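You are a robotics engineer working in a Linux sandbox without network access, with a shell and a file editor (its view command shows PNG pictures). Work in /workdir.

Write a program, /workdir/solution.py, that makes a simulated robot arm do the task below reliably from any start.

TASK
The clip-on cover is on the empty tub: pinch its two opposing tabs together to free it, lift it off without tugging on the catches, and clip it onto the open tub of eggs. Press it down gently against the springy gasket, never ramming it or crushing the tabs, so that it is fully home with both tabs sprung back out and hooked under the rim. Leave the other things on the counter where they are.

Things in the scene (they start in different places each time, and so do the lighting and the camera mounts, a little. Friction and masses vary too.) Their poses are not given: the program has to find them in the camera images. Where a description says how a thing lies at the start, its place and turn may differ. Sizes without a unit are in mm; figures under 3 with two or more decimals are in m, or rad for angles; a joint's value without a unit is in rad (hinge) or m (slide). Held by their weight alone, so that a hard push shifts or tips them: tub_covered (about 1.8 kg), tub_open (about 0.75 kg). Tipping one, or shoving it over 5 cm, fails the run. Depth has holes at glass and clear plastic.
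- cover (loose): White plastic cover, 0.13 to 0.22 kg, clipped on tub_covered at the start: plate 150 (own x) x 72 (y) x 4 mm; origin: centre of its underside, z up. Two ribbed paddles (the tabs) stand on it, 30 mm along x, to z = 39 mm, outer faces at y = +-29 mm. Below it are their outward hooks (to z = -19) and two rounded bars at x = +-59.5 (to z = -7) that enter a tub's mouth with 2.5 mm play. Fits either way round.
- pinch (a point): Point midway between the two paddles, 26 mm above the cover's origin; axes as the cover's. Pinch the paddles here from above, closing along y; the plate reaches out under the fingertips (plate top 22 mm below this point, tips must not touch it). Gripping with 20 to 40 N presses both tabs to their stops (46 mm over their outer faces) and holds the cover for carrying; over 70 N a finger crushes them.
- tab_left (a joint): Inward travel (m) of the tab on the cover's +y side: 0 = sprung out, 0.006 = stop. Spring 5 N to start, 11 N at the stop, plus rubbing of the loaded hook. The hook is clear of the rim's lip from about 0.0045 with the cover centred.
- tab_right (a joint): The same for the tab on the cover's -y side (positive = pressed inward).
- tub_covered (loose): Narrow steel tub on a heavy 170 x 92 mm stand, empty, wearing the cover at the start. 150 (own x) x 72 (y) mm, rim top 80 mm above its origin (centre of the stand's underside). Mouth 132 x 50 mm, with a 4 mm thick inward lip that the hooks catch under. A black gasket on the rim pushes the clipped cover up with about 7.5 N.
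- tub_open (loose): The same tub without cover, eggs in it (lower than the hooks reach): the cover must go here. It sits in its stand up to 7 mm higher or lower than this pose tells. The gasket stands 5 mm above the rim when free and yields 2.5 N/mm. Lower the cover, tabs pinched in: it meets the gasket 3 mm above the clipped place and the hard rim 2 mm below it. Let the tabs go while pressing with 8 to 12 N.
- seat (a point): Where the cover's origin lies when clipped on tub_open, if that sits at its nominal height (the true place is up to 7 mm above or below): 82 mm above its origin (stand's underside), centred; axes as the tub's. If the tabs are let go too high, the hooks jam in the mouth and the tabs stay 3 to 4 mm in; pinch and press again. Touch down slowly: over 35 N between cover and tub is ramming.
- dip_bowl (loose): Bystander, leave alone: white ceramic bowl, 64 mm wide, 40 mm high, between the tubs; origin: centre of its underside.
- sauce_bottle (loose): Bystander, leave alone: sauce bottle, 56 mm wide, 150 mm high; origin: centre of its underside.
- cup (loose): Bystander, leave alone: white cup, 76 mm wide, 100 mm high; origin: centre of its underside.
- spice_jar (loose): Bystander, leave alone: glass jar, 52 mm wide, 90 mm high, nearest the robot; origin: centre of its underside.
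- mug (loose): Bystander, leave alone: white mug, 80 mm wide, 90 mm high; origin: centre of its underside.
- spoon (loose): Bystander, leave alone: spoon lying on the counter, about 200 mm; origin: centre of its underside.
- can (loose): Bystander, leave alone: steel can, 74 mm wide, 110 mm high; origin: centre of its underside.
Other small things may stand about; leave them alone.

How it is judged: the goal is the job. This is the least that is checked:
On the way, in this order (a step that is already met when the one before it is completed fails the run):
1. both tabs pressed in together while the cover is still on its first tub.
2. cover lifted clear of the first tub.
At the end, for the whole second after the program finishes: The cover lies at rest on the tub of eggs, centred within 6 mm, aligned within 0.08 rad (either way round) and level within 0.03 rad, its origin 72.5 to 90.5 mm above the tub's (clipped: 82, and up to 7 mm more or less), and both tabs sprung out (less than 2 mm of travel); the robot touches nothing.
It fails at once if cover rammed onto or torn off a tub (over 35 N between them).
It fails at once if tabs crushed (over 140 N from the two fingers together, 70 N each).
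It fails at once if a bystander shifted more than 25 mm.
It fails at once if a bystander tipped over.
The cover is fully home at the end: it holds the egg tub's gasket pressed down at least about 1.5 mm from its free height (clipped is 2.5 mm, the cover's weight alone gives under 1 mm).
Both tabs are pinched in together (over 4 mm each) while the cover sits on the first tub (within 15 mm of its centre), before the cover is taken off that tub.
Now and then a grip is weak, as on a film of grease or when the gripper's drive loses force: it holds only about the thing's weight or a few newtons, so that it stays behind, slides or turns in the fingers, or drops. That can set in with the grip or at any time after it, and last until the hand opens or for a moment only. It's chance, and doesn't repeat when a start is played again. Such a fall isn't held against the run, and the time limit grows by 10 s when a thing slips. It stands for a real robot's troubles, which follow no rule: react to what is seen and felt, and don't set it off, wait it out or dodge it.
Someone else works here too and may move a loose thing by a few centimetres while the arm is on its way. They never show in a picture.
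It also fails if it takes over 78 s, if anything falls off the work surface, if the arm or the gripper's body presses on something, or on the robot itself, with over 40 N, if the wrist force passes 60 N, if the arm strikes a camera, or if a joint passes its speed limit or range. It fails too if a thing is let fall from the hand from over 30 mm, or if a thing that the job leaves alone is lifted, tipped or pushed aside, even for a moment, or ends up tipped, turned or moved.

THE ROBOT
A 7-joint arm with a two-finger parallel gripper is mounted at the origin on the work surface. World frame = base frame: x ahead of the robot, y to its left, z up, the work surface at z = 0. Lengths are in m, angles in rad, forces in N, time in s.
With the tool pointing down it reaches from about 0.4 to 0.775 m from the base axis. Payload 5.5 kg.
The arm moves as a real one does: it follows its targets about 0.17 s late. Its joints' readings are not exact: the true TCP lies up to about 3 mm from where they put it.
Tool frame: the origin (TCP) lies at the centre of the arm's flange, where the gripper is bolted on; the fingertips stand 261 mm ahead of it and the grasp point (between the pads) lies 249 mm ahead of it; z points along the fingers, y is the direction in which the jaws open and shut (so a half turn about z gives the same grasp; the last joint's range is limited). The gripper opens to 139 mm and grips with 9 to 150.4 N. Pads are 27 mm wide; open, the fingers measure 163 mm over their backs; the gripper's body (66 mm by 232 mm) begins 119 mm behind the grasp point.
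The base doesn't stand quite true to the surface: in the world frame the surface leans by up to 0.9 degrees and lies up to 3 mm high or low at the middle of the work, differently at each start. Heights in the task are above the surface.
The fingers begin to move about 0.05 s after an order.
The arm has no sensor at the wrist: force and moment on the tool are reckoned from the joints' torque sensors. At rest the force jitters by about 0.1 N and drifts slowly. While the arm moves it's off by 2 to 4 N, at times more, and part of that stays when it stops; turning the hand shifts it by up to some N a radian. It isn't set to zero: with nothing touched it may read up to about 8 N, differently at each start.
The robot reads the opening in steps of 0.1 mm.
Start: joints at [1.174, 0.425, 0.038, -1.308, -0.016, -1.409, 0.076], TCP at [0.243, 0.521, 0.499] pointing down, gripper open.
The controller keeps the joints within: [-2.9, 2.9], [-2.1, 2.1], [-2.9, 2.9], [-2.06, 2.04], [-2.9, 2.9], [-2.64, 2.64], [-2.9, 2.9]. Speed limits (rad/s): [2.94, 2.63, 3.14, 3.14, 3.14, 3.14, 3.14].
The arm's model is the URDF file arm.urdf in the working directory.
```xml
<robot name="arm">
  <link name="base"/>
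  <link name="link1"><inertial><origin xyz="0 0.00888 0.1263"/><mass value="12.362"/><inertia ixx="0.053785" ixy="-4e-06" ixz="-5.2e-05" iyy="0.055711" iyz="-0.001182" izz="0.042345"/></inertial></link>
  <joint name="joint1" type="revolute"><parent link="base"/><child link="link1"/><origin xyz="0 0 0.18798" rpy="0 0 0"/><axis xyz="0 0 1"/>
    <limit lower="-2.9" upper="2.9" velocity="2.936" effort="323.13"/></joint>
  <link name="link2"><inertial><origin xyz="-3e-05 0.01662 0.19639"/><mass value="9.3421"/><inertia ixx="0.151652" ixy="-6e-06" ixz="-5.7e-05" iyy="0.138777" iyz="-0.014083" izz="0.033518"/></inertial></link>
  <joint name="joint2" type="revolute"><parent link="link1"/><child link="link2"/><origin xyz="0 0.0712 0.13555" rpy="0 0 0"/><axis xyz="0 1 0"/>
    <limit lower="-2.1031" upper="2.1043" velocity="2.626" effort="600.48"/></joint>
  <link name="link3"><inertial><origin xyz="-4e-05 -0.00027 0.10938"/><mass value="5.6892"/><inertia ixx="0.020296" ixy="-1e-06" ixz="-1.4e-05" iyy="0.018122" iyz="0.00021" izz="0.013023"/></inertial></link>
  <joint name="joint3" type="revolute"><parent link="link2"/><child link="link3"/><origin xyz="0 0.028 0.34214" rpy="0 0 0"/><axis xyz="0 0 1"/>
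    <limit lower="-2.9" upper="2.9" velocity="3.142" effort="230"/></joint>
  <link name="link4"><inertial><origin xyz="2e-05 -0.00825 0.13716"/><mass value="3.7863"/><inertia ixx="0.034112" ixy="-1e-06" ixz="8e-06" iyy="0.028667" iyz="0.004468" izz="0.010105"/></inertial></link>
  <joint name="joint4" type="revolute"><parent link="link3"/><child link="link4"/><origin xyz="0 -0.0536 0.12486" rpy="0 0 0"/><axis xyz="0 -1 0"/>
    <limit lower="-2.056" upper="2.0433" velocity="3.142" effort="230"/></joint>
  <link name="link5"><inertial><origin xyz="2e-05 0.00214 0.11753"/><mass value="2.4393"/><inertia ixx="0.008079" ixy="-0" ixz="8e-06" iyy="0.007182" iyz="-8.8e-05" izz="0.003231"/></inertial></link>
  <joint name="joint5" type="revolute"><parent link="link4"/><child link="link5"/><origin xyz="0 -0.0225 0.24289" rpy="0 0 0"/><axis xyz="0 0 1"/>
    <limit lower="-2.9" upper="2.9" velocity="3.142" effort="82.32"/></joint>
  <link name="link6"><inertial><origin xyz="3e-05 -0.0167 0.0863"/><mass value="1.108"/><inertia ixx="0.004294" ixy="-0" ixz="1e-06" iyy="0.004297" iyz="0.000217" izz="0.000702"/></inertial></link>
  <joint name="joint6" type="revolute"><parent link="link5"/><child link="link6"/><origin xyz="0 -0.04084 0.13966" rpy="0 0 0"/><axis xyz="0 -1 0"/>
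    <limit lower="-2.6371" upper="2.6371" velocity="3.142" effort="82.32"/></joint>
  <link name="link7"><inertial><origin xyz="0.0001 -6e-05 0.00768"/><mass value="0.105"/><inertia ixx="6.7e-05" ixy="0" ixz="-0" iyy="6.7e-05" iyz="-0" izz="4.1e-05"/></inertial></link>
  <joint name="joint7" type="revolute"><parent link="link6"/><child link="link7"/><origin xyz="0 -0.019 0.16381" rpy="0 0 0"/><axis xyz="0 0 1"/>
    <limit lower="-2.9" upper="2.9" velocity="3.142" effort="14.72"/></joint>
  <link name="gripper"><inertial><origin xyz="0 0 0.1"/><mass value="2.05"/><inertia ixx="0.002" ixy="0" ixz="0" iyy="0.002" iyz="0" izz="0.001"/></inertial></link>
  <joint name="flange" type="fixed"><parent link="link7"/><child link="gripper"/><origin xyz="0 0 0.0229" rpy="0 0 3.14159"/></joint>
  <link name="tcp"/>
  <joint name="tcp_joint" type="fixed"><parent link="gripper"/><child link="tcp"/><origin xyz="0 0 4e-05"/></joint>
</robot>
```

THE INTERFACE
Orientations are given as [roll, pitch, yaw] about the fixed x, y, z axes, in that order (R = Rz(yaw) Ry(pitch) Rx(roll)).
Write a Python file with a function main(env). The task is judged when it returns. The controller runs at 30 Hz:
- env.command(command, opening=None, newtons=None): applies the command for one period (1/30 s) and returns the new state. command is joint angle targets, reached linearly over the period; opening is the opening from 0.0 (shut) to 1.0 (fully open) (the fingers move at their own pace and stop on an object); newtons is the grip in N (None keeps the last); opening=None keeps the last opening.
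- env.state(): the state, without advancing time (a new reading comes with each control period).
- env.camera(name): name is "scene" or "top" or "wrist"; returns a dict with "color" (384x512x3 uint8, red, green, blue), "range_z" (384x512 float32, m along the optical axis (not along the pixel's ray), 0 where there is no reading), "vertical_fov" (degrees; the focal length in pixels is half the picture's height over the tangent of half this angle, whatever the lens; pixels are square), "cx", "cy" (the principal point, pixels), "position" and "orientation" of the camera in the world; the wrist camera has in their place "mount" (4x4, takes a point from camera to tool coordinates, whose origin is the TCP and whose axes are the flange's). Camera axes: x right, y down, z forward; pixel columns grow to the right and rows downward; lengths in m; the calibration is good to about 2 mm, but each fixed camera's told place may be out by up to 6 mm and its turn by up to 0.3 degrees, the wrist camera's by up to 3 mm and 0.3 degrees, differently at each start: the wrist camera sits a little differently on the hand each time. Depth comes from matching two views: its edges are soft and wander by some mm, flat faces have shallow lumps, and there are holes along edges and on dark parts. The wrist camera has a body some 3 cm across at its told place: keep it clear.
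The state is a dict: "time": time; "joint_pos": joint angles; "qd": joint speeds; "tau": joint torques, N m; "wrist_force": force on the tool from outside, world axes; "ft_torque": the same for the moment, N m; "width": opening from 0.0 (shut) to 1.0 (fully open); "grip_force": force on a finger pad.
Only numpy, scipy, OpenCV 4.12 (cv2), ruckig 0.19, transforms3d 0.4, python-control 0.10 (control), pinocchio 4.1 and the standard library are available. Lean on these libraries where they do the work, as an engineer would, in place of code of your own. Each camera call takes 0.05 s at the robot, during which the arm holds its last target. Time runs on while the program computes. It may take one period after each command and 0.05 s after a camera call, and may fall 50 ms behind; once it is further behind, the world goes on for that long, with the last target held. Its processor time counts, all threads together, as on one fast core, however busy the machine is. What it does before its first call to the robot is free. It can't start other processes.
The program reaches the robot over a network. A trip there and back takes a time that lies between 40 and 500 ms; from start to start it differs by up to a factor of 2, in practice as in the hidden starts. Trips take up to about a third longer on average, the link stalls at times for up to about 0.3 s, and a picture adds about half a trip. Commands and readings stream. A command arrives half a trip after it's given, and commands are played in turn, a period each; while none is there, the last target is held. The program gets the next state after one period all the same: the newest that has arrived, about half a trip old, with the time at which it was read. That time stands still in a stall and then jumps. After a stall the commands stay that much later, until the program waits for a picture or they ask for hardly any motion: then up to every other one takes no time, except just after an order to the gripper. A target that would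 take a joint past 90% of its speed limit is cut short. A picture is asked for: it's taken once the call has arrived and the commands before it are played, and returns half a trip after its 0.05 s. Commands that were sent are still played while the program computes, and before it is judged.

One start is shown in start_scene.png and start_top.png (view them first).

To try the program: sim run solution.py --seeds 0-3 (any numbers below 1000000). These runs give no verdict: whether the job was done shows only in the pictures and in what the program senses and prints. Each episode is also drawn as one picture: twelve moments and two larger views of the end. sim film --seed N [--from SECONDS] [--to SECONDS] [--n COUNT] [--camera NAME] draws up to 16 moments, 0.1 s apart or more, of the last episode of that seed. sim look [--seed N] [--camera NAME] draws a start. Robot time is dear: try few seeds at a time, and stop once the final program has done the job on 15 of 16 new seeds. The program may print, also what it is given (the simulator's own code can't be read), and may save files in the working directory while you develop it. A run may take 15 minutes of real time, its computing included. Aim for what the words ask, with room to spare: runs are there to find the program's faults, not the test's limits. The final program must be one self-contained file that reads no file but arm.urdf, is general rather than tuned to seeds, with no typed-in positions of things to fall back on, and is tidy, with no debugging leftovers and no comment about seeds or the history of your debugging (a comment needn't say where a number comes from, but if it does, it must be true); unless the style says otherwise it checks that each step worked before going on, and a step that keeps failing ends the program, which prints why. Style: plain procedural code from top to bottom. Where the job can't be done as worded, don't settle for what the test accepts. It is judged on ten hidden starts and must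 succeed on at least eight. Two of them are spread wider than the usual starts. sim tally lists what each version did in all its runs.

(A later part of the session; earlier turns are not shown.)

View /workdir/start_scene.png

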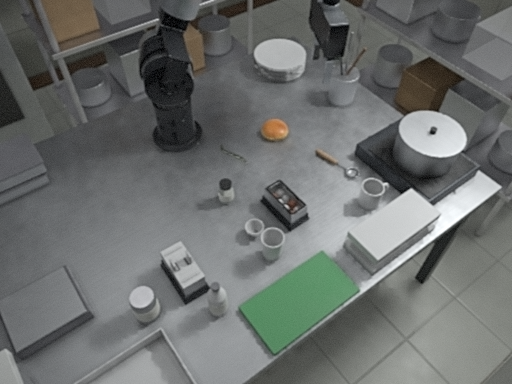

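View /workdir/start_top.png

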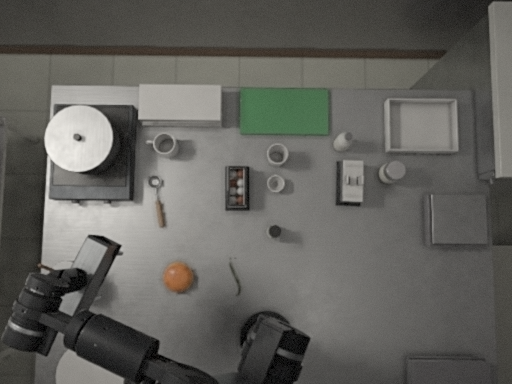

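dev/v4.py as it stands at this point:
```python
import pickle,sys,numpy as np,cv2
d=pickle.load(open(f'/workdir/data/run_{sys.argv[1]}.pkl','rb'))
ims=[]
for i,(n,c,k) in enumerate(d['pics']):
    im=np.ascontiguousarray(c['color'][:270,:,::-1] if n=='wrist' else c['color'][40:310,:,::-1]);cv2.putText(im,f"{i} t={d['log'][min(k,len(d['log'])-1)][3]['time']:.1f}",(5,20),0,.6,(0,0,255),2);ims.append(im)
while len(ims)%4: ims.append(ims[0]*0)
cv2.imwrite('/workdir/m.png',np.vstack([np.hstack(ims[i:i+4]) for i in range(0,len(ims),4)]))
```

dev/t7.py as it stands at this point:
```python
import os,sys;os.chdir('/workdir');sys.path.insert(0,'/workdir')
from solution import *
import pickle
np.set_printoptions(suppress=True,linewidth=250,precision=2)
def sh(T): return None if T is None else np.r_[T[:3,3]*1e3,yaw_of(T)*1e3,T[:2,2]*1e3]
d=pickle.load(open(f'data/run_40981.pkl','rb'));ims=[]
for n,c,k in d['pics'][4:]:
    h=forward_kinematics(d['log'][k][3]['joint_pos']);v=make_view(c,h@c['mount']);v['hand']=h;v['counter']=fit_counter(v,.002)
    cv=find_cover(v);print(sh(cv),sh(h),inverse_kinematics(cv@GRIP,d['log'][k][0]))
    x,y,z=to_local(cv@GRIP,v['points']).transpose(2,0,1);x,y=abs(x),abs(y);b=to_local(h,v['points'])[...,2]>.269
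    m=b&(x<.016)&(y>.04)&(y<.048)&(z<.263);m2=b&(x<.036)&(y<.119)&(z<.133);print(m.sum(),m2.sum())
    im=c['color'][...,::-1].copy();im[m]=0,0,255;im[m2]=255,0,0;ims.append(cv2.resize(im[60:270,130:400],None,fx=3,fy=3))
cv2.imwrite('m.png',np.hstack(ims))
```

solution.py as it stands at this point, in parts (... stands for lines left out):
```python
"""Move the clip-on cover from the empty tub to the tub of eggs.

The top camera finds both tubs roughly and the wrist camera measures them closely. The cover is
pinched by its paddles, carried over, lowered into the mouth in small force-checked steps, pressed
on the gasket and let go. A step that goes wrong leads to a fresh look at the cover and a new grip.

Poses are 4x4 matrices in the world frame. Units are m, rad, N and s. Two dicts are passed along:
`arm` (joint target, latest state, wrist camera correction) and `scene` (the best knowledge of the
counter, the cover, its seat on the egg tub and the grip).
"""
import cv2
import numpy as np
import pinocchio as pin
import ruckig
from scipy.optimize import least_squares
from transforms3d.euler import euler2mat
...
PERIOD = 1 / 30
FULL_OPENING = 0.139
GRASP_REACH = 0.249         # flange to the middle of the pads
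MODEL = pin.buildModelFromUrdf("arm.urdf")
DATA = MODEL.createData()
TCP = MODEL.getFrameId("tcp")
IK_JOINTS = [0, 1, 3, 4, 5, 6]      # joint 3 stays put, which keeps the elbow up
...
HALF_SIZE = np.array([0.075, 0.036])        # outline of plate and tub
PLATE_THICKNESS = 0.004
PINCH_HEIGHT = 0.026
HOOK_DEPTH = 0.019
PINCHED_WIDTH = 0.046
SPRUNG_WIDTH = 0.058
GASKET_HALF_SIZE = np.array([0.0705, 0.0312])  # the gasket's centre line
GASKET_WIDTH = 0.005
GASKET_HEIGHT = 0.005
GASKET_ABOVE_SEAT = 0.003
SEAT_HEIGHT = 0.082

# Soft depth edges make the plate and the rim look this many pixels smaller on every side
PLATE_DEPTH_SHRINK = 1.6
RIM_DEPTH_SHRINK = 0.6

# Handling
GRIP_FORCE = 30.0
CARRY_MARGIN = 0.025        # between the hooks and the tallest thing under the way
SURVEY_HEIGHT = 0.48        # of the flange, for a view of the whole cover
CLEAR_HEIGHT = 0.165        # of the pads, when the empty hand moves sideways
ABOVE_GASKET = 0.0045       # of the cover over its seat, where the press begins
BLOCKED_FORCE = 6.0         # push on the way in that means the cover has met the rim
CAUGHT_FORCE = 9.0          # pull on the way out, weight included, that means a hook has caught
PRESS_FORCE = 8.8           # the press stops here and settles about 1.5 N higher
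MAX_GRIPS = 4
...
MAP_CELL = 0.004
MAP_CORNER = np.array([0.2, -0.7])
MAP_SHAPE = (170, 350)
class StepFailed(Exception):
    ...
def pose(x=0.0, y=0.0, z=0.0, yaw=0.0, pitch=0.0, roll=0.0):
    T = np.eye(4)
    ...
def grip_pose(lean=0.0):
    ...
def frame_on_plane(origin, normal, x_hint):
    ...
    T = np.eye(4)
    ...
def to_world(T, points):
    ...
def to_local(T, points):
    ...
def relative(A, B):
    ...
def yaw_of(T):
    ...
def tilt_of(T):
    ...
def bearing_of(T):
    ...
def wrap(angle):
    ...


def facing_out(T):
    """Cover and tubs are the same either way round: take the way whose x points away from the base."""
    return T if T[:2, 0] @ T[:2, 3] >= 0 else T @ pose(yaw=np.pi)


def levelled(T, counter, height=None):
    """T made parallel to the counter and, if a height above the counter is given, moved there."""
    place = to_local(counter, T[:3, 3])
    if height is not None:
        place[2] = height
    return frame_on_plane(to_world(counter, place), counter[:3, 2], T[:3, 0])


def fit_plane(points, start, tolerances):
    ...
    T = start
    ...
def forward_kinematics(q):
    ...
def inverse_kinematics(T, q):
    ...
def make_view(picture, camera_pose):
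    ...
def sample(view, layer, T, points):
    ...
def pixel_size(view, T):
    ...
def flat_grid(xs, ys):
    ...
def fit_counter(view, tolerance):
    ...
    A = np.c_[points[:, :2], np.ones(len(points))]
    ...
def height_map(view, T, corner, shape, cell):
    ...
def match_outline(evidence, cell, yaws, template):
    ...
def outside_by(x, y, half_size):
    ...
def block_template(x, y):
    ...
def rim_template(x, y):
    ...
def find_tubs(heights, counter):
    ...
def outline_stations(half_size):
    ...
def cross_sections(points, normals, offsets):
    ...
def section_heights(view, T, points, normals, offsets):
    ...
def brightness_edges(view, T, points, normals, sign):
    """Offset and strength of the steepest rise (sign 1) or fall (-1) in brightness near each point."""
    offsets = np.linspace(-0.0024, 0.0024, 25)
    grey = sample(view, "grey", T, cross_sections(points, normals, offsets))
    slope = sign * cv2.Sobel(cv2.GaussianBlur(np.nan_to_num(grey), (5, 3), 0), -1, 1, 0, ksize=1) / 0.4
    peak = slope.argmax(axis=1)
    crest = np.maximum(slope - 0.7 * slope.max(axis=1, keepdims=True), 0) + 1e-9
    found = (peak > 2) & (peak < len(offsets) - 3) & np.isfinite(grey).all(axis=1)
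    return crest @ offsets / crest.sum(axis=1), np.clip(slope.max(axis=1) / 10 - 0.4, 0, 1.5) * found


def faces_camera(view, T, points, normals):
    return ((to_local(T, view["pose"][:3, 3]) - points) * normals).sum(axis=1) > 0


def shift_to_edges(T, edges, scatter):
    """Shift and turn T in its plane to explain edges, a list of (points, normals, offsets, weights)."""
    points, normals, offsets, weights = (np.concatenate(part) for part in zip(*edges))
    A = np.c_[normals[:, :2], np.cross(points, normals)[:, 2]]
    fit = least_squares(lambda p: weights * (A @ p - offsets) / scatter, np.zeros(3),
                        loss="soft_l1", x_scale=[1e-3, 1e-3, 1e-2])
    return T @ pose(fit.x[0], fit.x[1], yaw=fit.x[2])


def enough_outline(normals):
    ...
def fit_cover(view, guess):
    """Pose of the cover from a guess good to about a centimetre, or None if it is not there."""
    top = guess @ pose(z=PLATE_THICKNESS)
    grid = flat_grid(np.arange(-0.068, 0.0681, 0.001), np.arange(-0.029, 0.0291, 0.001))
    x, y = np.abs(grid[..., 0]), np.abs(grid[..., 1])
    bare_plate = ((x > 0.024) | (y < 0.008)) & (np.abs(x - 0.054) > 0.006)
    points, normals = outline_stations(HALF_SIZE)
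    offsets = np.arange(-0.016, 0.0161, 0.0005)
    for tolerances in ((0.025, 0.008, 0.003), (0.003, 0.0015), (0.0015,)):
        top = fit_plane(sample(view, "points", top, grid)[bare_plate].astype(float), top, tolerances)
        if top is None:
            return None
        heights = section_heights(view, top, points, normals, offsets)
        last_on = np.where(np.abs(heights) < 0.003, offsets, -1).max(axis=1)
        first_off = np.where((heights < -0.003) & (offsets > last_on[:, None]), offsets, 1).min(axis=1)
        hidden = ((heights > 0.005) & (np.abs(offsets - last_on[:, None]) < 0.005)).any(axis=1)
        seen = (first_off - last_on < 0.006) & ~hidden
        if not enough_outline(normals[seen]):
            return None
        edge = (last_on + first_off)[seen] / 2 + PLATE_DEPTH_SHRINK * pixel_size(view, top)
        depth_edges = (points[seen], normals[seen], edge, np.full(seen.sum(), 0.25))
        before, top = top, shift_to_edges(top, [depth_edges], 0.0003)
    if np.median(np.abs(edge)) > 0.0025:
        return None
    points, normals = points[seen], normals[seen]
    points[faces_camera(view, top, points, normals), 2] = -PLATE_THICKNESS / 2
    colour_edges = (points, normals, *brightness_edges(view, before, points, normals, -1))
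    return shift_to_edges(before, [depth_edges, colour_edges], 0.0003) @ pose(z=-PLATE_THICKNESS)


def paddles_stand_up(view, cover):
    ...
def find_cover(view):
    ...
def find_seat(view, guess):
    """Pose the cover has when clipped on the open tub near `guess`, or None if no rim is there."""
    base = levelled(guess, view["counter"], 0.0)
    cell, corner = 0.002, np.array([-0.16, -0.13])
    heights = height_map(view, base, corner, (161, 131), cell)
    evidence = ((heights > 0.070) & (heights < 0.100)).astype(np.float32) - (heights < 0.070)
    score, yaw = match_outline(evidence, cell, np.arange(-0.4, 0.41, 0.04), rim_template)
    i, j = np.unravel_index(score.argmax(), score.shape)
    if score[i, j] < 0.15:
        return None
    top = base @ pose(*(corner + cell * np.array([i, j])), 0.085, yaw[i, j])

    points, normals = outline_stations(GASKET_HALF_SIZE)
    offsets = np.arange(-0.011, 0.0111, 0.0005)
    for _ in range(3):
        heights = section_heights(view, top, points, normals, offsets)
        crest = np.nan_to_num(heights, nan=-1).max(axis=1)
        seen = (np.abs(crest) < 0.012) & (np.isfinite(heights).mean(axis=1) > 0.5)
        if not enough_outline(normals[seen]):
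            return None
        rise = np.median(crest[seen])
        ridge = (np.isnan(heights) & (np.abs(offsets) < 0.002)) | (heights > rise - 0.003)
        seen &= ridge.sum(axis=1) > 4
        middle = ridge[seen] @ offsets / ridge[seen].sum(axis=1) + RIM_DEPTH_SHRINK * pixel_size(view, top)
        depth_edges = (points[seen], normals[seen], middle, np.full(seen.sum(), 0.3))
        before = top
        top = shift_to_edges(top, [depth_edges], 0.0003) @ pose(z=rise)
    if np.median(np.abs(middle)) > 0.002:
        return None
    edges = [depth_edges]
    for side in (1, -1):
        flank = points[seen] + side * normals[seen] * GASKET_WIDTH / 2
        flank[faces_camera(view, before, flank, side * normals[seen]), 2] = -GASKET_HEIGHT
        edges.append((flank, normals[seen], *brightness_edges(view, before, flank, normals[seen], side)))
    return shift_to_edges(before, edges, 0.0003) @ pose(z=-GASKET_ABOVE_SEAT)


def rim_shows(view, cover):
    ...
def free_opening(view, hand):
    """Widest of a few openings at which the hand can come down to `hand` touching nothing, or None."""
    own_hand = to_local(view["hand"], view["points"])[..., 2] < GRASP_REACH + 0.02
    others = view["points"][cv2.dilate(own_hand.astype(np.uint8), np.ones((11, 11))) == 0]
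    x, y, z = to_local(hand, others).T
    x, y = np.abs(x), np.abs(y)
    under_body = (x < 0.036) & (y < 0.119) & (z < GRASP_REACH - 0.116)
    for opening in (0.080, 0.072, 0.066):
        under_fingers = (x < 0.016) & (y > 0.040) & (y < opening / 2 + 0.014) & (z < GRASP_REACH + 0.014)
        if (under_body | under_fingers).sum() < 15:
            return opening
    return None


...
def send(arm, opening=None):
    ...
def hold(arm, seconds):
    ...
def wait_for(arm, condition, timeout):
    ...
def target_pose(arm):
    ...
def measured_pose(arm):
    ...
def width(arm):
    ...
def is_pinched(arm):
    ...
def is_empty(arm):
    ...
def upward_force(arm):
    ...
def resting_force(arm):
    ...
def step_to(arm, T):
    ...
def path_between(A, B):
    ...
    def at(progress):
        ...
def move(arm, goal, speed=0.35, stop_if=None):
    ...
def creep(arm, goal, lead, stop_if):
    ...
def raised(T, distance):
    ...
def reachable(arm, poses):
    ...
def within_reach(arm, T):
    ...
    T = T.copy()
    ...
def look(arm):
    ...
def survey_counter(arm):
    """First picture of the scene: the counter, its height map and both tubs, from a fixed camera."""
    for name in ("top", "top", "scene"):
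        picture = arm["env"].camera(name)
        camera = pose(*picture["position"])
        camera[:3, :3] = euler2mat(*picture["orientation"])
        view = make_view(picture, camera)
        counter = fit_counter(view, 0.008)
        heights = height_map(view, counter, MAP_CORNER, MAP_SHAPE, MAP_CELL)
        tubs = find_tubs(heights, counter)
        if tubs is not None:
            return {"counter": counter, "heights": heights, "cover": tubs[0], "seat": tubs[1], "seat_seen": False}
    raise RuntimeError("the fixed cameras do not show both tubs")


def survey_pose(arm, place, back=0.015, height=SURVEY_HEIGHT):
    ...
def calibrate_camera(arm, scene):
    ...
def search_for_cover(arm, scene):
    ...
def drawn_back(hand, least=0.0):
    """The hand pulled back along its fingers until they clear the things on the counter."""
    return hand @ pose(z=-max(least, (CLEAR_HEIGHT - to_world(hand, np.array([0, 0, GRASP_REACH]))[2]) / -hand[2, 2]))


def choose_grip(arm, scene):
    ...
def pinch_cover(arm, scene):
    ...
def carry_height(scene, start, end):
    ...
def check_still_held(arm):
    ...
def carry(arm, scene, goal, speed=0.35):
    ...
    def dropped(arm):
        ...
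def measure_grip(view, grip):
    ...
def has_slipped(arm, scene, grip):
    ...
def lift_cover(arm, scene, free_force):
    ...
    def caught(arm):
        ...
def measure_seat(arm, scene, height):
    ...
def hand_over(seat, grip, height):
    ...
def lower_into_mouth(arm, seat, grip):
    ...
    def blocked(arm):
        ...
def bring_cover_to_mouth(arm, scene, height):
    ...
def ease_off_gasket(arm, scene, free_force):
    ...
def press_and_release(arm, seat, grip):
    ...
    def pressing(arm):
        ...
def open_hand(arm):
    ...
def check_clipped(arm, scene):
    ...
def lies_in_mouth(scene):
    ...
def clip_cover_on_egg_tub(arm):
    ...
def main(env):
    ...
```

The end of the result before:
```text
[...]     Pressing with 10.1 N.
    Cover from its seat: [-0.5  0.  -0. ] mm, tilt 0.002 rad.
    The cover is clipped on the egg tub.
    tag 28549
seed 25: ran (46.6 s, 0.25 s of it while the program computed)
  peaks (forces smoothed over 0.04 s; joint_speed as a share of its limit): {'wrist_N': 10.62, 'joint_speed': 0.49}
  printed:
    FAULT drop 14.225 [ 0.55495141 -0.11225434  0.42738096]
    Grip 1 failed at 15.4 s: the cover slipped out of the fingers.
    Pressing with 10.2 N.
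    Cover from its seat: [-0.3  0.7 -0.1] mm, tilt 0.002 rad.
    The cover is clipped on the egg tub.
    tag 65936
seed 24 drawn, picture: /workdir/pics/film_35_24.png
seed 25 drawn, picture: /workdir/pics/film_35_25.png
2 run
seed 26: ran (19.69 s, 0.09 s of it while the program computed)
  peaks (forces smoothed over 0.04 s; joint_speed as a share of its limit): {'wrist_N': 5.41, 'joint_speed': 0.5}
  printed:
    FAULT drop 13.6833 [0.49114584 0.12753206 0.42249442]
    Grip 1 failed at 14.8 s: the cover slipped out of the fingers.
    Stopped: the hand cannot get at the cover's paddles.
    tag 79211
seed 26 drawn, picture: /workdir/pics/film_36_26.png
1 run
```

```bash
cd /workdir/dev; python3 v4.py 79211; sed -i 's/run_40981/run_79211/; s/\[4:\]/[5:]/; s/cv@GRIP/cv@grip_pose()/g' t7.py; cp ../m.png ../m2.png; cat >> t7.py <<'E'
for l in (0,.15,-.15,.3,-.3,.45,-.45):
    hd=cv@grip_pose(l);print(l,hd[2,2],[inverse_kinematics(T,d['log'][k][0]) is not None for T in (raised(hd,-.01),drawn_back(hd))],free_opening(v,hd))
E
python3 t7.py
```

View /workdir/m.png

```text
[ 470.98   99.92   22.23 -364.94 -210.58  180.75] [445.19  82.28 479.99  15.05  -0.08   0.32] None
34 40
0 -0.9607224046472943 [False, True] None
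0.15 -0.9891428814553486 [True, True] None
-0.15 -0.9107261738254749 [False, False] 0.066
0.3 -0.9953493416114414 [True, True] None
-0.3 -0.8402769965486704 [False, False] None
0.45 -0.9792024014008014 [True, True] None
-0.45 -0.7509570094591027 [False, False] 0.066
```

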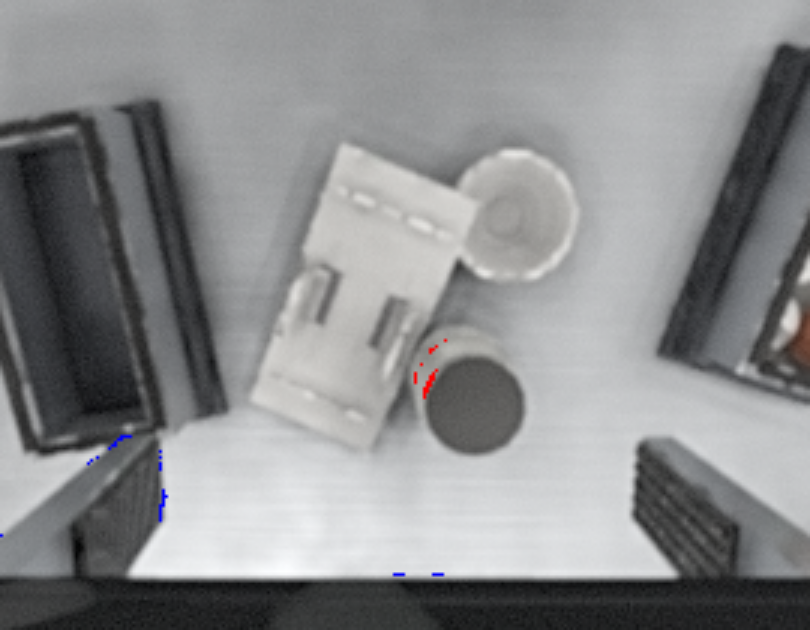

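```bash
cd /workdir; python3 - <<'E'
s=open('solution.py').read()
def rep(a,b):
    global s
    assert s.count(a)>=1,a
    s=s.replace(a,b)
rep("(0.080, 0.072, 0.066)","(0.080, 0.072, 0.066, 0.062)")
rep('''def levelled(T, counter, height=None):
    """T made parallel to the counter and, if a height above the counter is given, moved there."""
    place = to_local(counter, T[:3, 3])''','''def levelled(T, plane, height=None):
    """T made parallel to the xy plane of another frame and, if a height over it is given, moved there."""
    place = to_local(plane, T[:3, 3])''')
rep("frame_on_plane(to_world(counter, place), counter[:3, 2], T[:3, 0])","frame_on_plane(to_world(plane, place), plane[:3, 2], T[:3, 0])")
rep("def shift_to_edges(T, edges, scatter)","def shift_to_edges(T, edges)")
rep("offsets) / scatter","offsets) / EDGE_SCATTER")
rep("], 0.0003)","])");rep("edges, 0.0003)","edges)")
rep("RIM_DEPTH_SHRINK = 0.6\n","RIM_DEPTH_SHRINK = 0.6\nEDGE_SCATTER = 0.0003       # edge points farther off than this count less in a fit\n")
rep("    slope = sign * cv2.Sobel(cv2.GaussianBlur(np.nan_to_num(grey), (5, 3), 0), -1, 1, 0, ksize=1) / 0.4\n",
"    smooth = cv2.GaussianBlur(np.nan_to_num(grey), (5, 3), 0)\n    slope = sign * np.gradient(smooth, offsets * 1000, axis=1)      # grey levels per mm\n")
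rep("(np.abs(x - 0.054) > 0.006)\n","(np.abs(x - 0.054) > 0.006)     # not paddles or ribs\n")
rep('''    return hand @ pose(z=-max(least, (CLEAR_HEIGHT - to_world(hand, np.array([0, 0, GRASP_REACH]))[2]) / -hand[2, 2]))''',
'''    pad_height = (hand @ pose(z=GRASP_REACH))[2, 3]
    return hand @ pose(z=-max(least, (CLEAR_HEIGHT - pad_height) / -hand[2, 2]))''')
rep('"""First picture of the scene: the counter, its height map and both tubs, from a fixed camera."""','"""Find the counter, its height map and both tubs with a fixed camera."""')
rep("in small force-checked steps","slowly, watching the force")
rep("lowered into the mouth slowly, watching the force, pressed\non","eased into the mouth under watch of the force, pressed\non")
open('solution.py','w').write(s)
E
head -8 solution.py; cd dev; python3 t7.py | tail -7; cd ..; sim run solution.py --seeds 100-107 | grep -v drawn
```

```text
"""Move the clip-on cover from the empty tub to the tub of eggs.

The top camera finds both tubs roughly and the wrist camera measures them closely. The cover is
pinched by its paddles, carried over, eased into the mouth under watch of the force, pressed
on the gasket and let go. A step that goes wrong leads to a fresh look at the cover and a new grip.

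Poses are 4x4 matrices in the world frame. Units are m, rad, N and s. Two dicts are passed along:
`arm` (joint target, latest state, wrist camera correction) and `scene` (the best knowledge of the
0 -0.9607224046472943 [False, True] 0.062
0.15 -0.9891428814553486 [True, True] 0.062
-0.15 -0.9107261738254749 [False, False] 0.066
0.3 -0.9953493416114414 [True, True] 0.062
-0.3 -0.8402769965486704 [False, False] 0.062
0.45 -0.9792024014008014 [True, True] 0.062
-0.45 -0.7509570094591027 [False, False] 0.066
seed 100: ran (34.49 s, 0.17 s of it while the program computed)
  peaks (forces smoothed over 0.04 s; joint_speed as a share of its limit): {'wrist_N': 7.0, 'joint_speed': 0.5}
  printed:
    Pressing with 10.2 N.
    Cover from its seat: [-0.2  0.2 -0.4] mm, tilt 0.003 rad.
    The cover is clipped on the egg tub.
seed 101: ran (36.03 s, 0.23 s of it while the program computed)
  peaks (forces smoothed over 0.04 s; joint_speed as a share of its limit): {'wrist_N': 9.86, 'joint_speed': 0.5}
  printed:
    Pressing with 9.8 N.
    Cover from its seat: [-0.3  0.6 -0.4] mm, tilt 0.002 rad.
    The cover is clipped on the egg tub.
seed 102: ran (32.8 s, 0.19 s of it while the program computed)
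  peaks (forces smoothed over 0.04 s; joint_speed as a share of its limit): {'wrist_N': 8.45, 'joint_speed': 0.5}; upsets: ['tub_open was moved 26 mm at 14.5 s']
  printed:
    Pressing with 10.0 N.
    Cover from its seat: [-0.9  0.3  0.1] mm, tilt 0.002 rad.
    The cover is clipped on the egg tub.
seed 103: ran (34.11 s, 0.23 s of it while the program computed)
  peaks (forces smoothed over 0.04 s; joint_speed as a share of its limit): {'wrist_N': 9.35, 'joint_speed': 0.5}; upsets: ['tub_open was moved 18 mm at 2.4 s']
  printed:
    Pressing with 10.3 N.
    Cover from its seat: [-0.9  0.   0.1] mm, tilt 0.003 rad.
    The cover is clipped on the egg tub.
seed 104: ran (32.57 s, 0.21 s of it while the program computed)
  peaks (forces smoothed over 0.04 s; joint_speed as a share of its limit): {'wrist_N': 9.56, 'joint_speed': 0.5}
  printed:
    Pressing with 9.7 N.
    Cover from its seat: [-0.3  0.2 -0.4] mm, tilt 0.002 rad.
    The cover is clipped on the egg tub.
seed 105: ran (32.93 s, 0.17 s of it while the program computed)
  peaks (forces smoothed over 0.04 s; joint_speed as a share of its limit): {'wrist_N': 10.1, 'joint_speed': 0.5}; upsets: ['tub_open was moved 29 mm at 14.3 s']
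  printed:
    Pressing with 10.2 N.
    Cover from its seat: [-0.6  0.3 -0.3] mm, tilt 0.001 rad.
    The cover is clipped on the egg tub.
seed 106: ran (35.38 s, 0.24 s of it while the program computed)
  peaks (forces smoothed over 0.04 s; joint_speed as a share of its limit): {'wrist_N': 7.19, 'joint_speed': 0.5}
  printed:
    Pressing with 10.5 N.
    Cover from its seat: [-0.5  0.2 -0.5] mm, tilt 0.005 rad.
    The cover is clipped on the egg tub.
seed 107: ran (37.47 s, 0.24 s of it while the program computed)
  peaks (forces smoothed over 0.04 s; joint_speed as a share of its limit): {'wrist_N': 6.99, 'joint_speed': 0.5}
  printed:
    Pressing with 10.4 N.
    Cover from its seat: [-1.1 -0.2 -0.4] mm, tilt 0.002 rad.
    The cover is clipped on the egg tub.
8 run
```

```bash
cd /workdir; sim run solution.py --seeds 108-115; sim tally
```

```text
seed 108: ran (34.02 s, 0.19 s of it while the program computed)
  peaks (forces smoothed over 0.04 s; joint_speed as a share of its limit): {'wrist_N': 8.54, 'joint_speed': 0.5}; upsets: ['tub_open was moved 27 mm at 15.2 s']
  printed:
    Pressing with 10.2 N.
    Cover from its seat: [-0.2 -0.1  0. ] mm, tilt 0.004 rad.
    The cover is clipped on the egg tub.
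seed 109: ran (36.06 s, 0.14 s of it while the program computed)
  peaks (forces smoothed over 0.04 s; joint_speed as a share of its limit): {'wrist_N': 9.59, 'joint_speed': 0.49}
  printed:
    Pressing with 10.8 N.
    Cover from its seat: [-0.5  0.4 -0.3] mm, tilt 0.001 rad.
    The cover is clipped on the egg tub.
seed 110: ran (36.05 s, 0.14 s of it while the program computed)
  peaks (forces smoothed over 0.04 s; joint_speed as a share of its limit): {'wrist_N': 8.22, 'joint_speed': 0.5}
  printed:
    Pressing with 10.0 N.
    Cover from its seat: [-0.6  0.1 -0.4] mm, tilt 0.001 rad.
    The cover is clipped on the egg tub.
seed 111: ran (32.63 s, 0.25 s of it while the program computed)
  peaks (forces smoothed over 0.04 s; joint_speed as a share of its limit): {'wrist_N': 9.95, 'joint_speed': 0.5}
  printed:
    Pressing with 10.5 N.
    Cover from its seat: [ 0.2  0.3 -0.4] mm, tilt 0.004 rad.
    The cover is clipped on the egg tub.
seed 112: ran (35.85 s, 0.17 s of it while the program computed)
  peaks (forces smoothed over 0.04 s; joint_speed as a share of its limit): {'wrist_N': 8.31, 'joint_speed': 0.5}
  printed:
    Pressing with 10.2 N.
    Cover from its seat: [-0.8  0.3 -0.5] mm, tilt 0.002 rad.
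    The cover is clipped on the egg tub.
seed 113: ran (35.42 s, 0.18 s of it while the program computed)
  peaks (forces smoothed over 0.04 s; joint_speed as a share of its limit): {'wrist_N': 9.24, 'joint_speed': 0.5}
  printed:
    Pressing with 9.7 N.
    Cover from its seat: [-0.9  0.2 -0.3] mm, tilt 0.002 rad.
    The cover is clipped on the egg tub.
seed 114: ran (38.23 s, 0.17 s of it while the program computed)
  peaks (forces smoothed over 0.04 s; joint_speed as a share of its limit): {'wrist_N': 7.86, 'joint_speed': 0.5}
  printed:
    Pressing with 10.7 N.
    Cover from its seat: [-0.3  0.2 -0.5] mm, tilt 0.002 rad.
    The cover is clipped on the egg tub.
seed 115: ran (34.95 s, 0.12 s of it while the program computed)
  peaks (forces smoothed over 0.04 s; joint_speed as a share of its limit): {'wrist_N': 8.33, 'joint_speed': 0.5}
  printed:
    Pressing with 9.4 N.
    Cover from its seat: [-0.6  0.3 -0.7] mm, tilt 0.001 rad.
    The cover is clipped on the egg tub.
seed 108 drawn, picture: /workdir/pics/film_52_108.png
seed 109 drawn, picture: /workdir/pics/film_52_109.png
seed 110 drawn, picture: /workdir/pics/film_52_110.png
seed 111 drawn, picture: /workdir/pics/film_52_111.png
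seed 112 drawn, picture: /workdir/pics/film_52_112.png
seed 113 drawn, picture: /workdir/pics/film_52_113.png
seed 114 drawn, picture: /workdir/pics/film_52_114.png
seed 115 drawn, picture: /workdir/pics/film_52_115.png
8 run
versions 1-5: 24 runs
version 6, dev/f_drop.py: 1 runs, on seeds 16; peak wrist force 5 N, highest fall 74 mm, largest shift of a thing to be left alone 8 mm
version 7, dev/f_weakcarry.py: 1 runs, on seeds 17; peak wrist force 9 N, highest fall 3 mm, largest shift of a thing to be left alone 0 mm
version 8, dev/f_weakins.py: 1 runs, on seeds 18; peak wrist force 9 N, highest fall 0 mm, largest shift of a thing to be left alone 0 mm
version 9, dev/f_drop.py: 1 runs, on seeds 16; peak wrist force 14 N, highest fall 76 mm, largest shift of a thing to be left alone 5 mm
version 10, dev/f_aim.py: 1 runs, on seeds 19; peak wrist force 26 N, highest fall 0 mm, largest shift of a thing to be left alone 0 mm
version 11, dev/f_stay.py: 1 runs, on seeds 20; peak wrist force 9 N, highest fall 0 mm, largest shift of a thing to be left alone 0 mm
version 12, dev/f_weakpress.py: 1 runs, on seeds 21; peak wrist force 6 N, highest fall 0 mm, largest shift of a thing to be left alone 0 mm
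version 13, dev/f_aim.py: 1 runs, on seeds 22; peak wrist force 19 N, highest fall 0 mm, largest shift of a thing to be left alone 0 mm
version 14, dev/f_lean.py: 1 runs, on seeds 23; peak wrist force 8 N, highest fall 0 mm, largest shift of a thing to be left alone 0 mm
version 15, dev/f_drop2.py: 2 runs, on seeds 24-25; peak wrist force 11 N, highest fall 95 mm, largest shift of a thing to be left alone 0 mm
version 16, dev/f_drop.py: 1 runs, on seeds 26; peak wrist force 5 N, highest fall 46 mm, largest shift of a thing to be left alone 8 mm
version 17, solution.py as it stands: 16 runs, on seeds 100-115; peak wrist force 10 N, highest fall 0 mm, largest shift of a thing to be left alone 0 mm
```

View /workdir/pics/film_52_114.png

```bash
cd /workdir; python3 - <<'E'
import cv2,glob,numpy as np
f=sorted(glob.glob('pics/film_*_1[01][0-9].png'),key=lambda p:p[-7:]);print(len(f))
im=[cv2.resize(cv2.imread(p)[730:990,170:450],(420,390)) for p in f]
cv2.imwrite('m.png',np.vstack([np.hstack(im[i:i+4]) for i in range(0,16,4)]))
E
grep -niE "seed|debug|DBG|pickle" solution.py; wc -l solution.py
```

View /workdir/m.png

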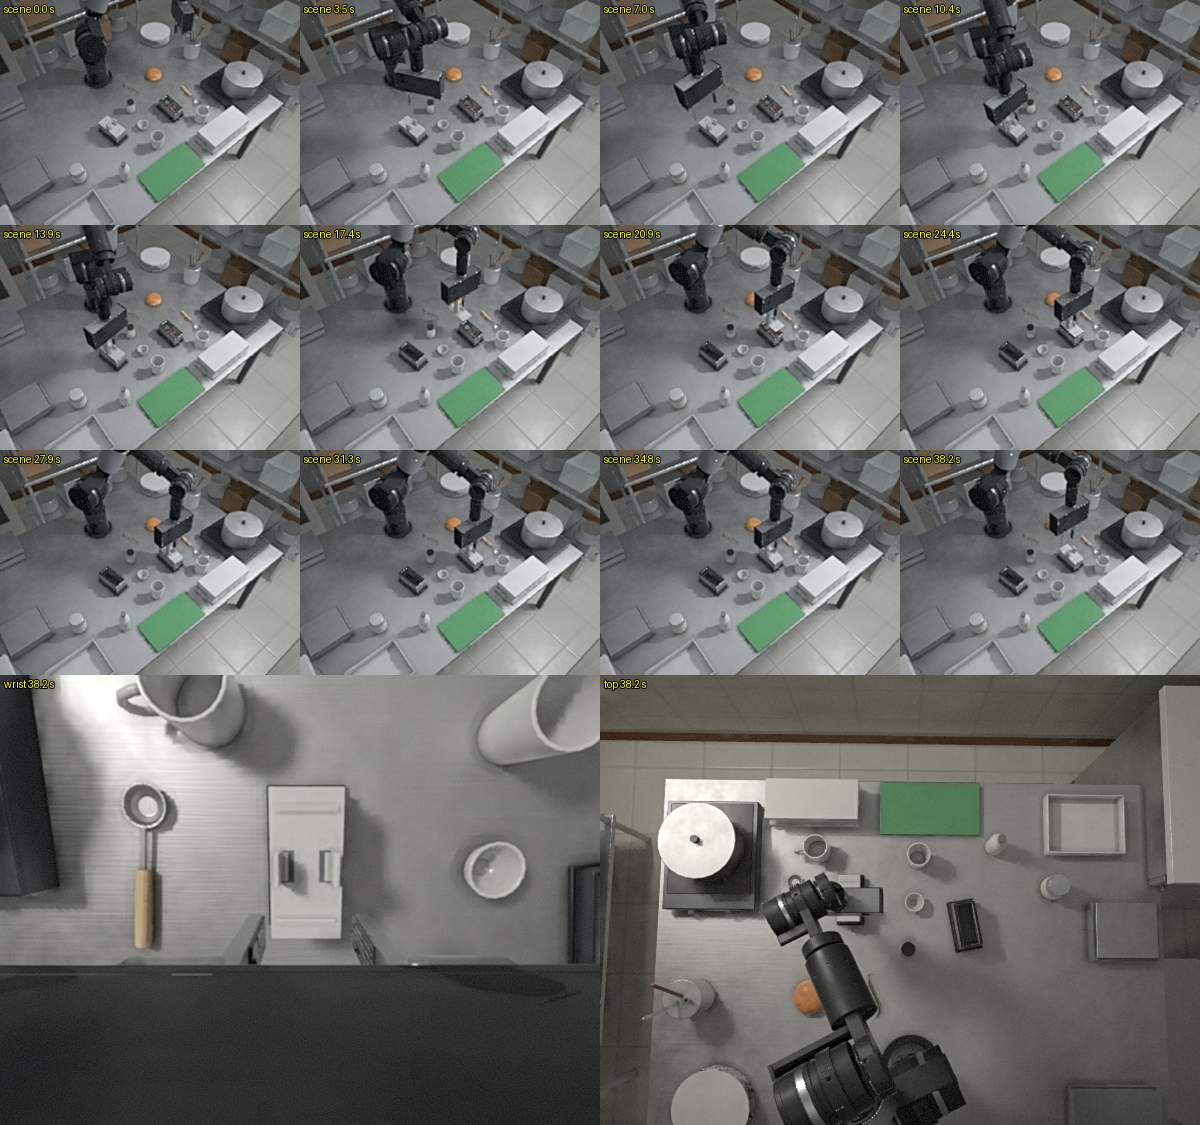

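```text
16
910 solution.py
```

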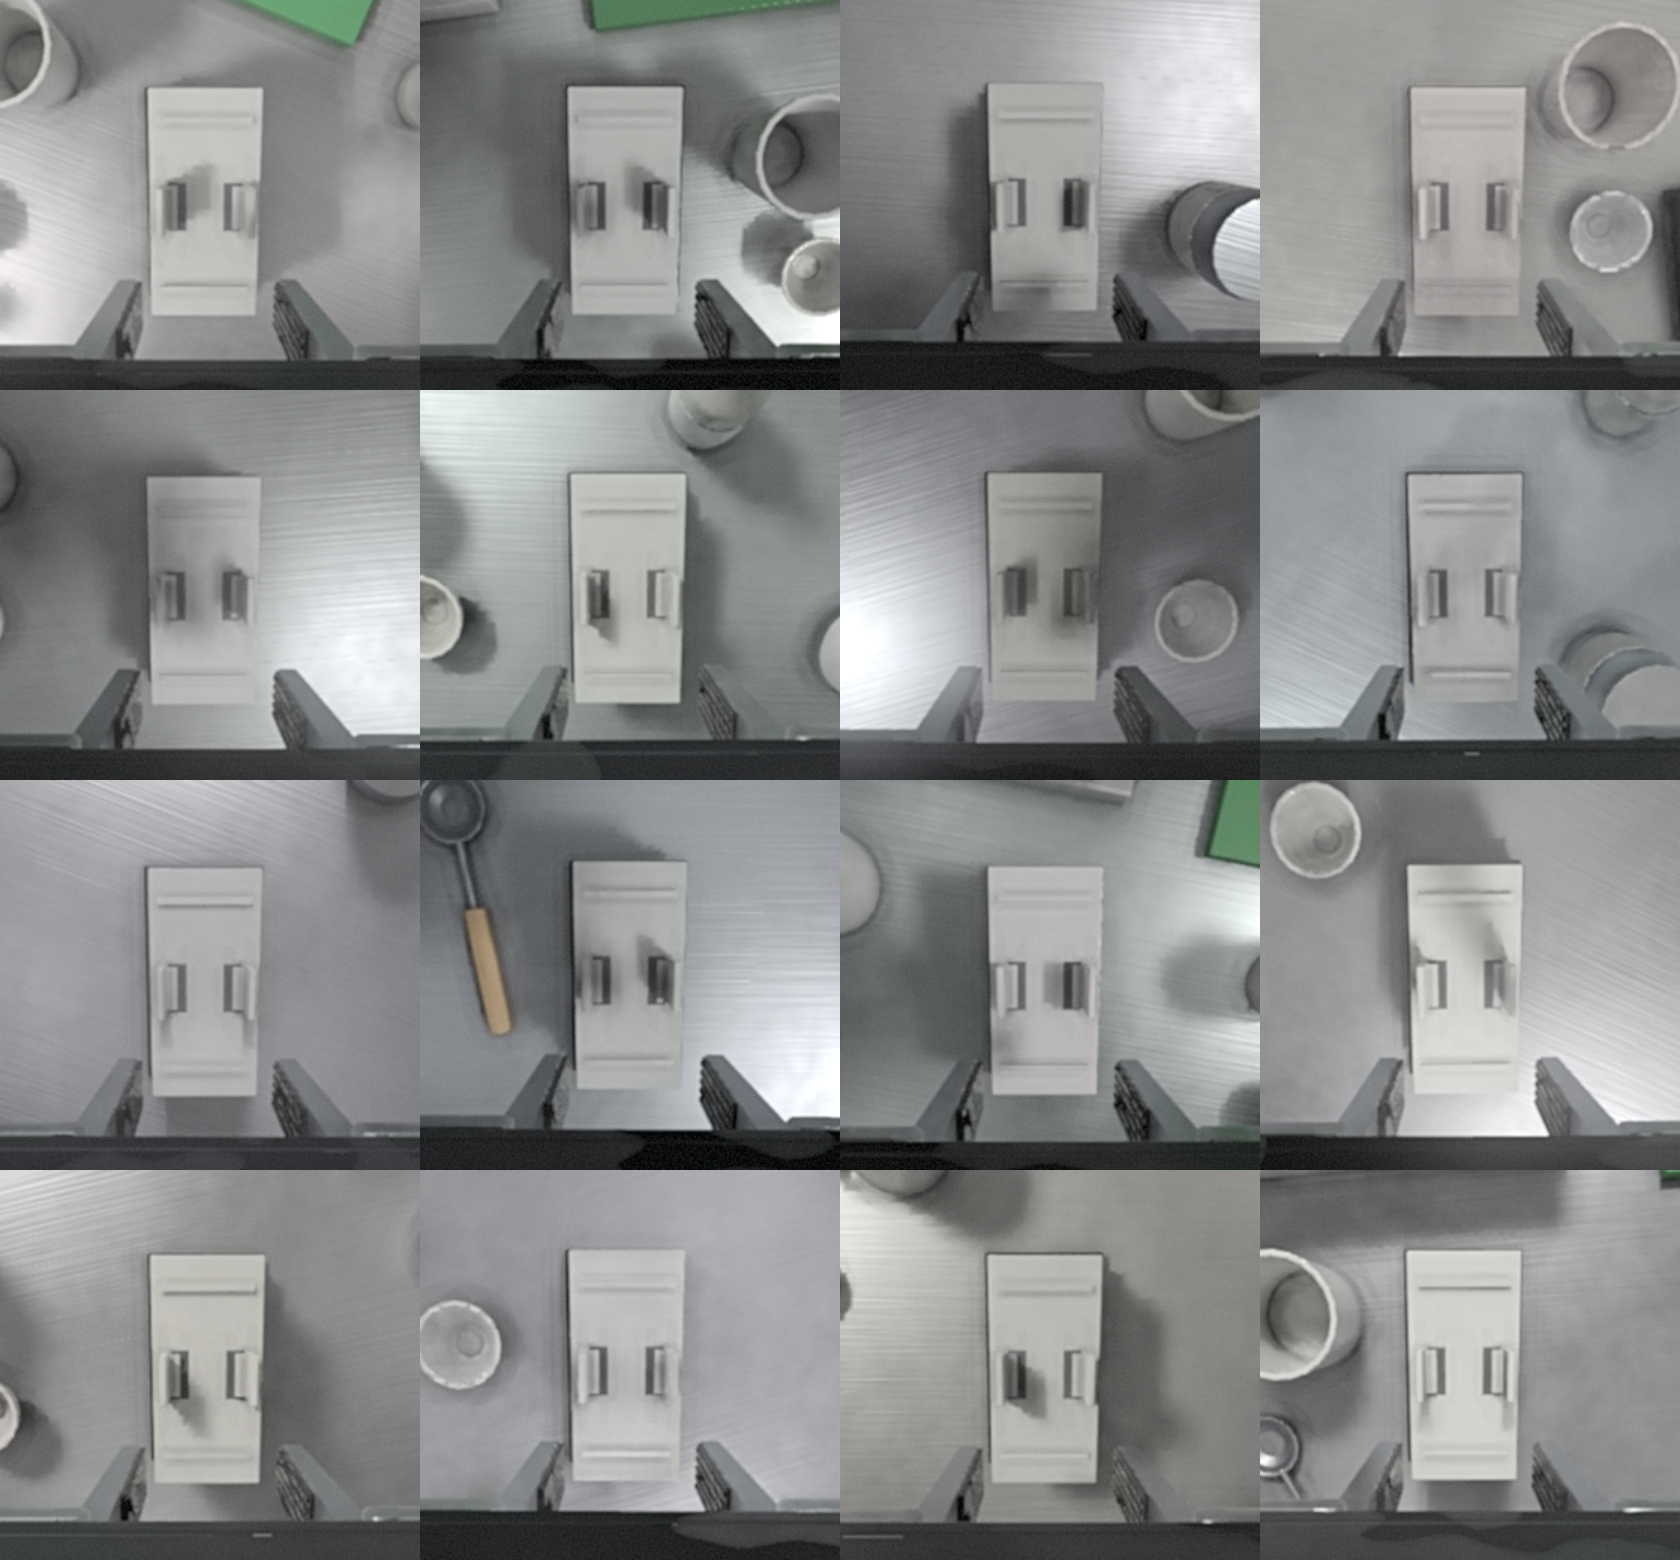

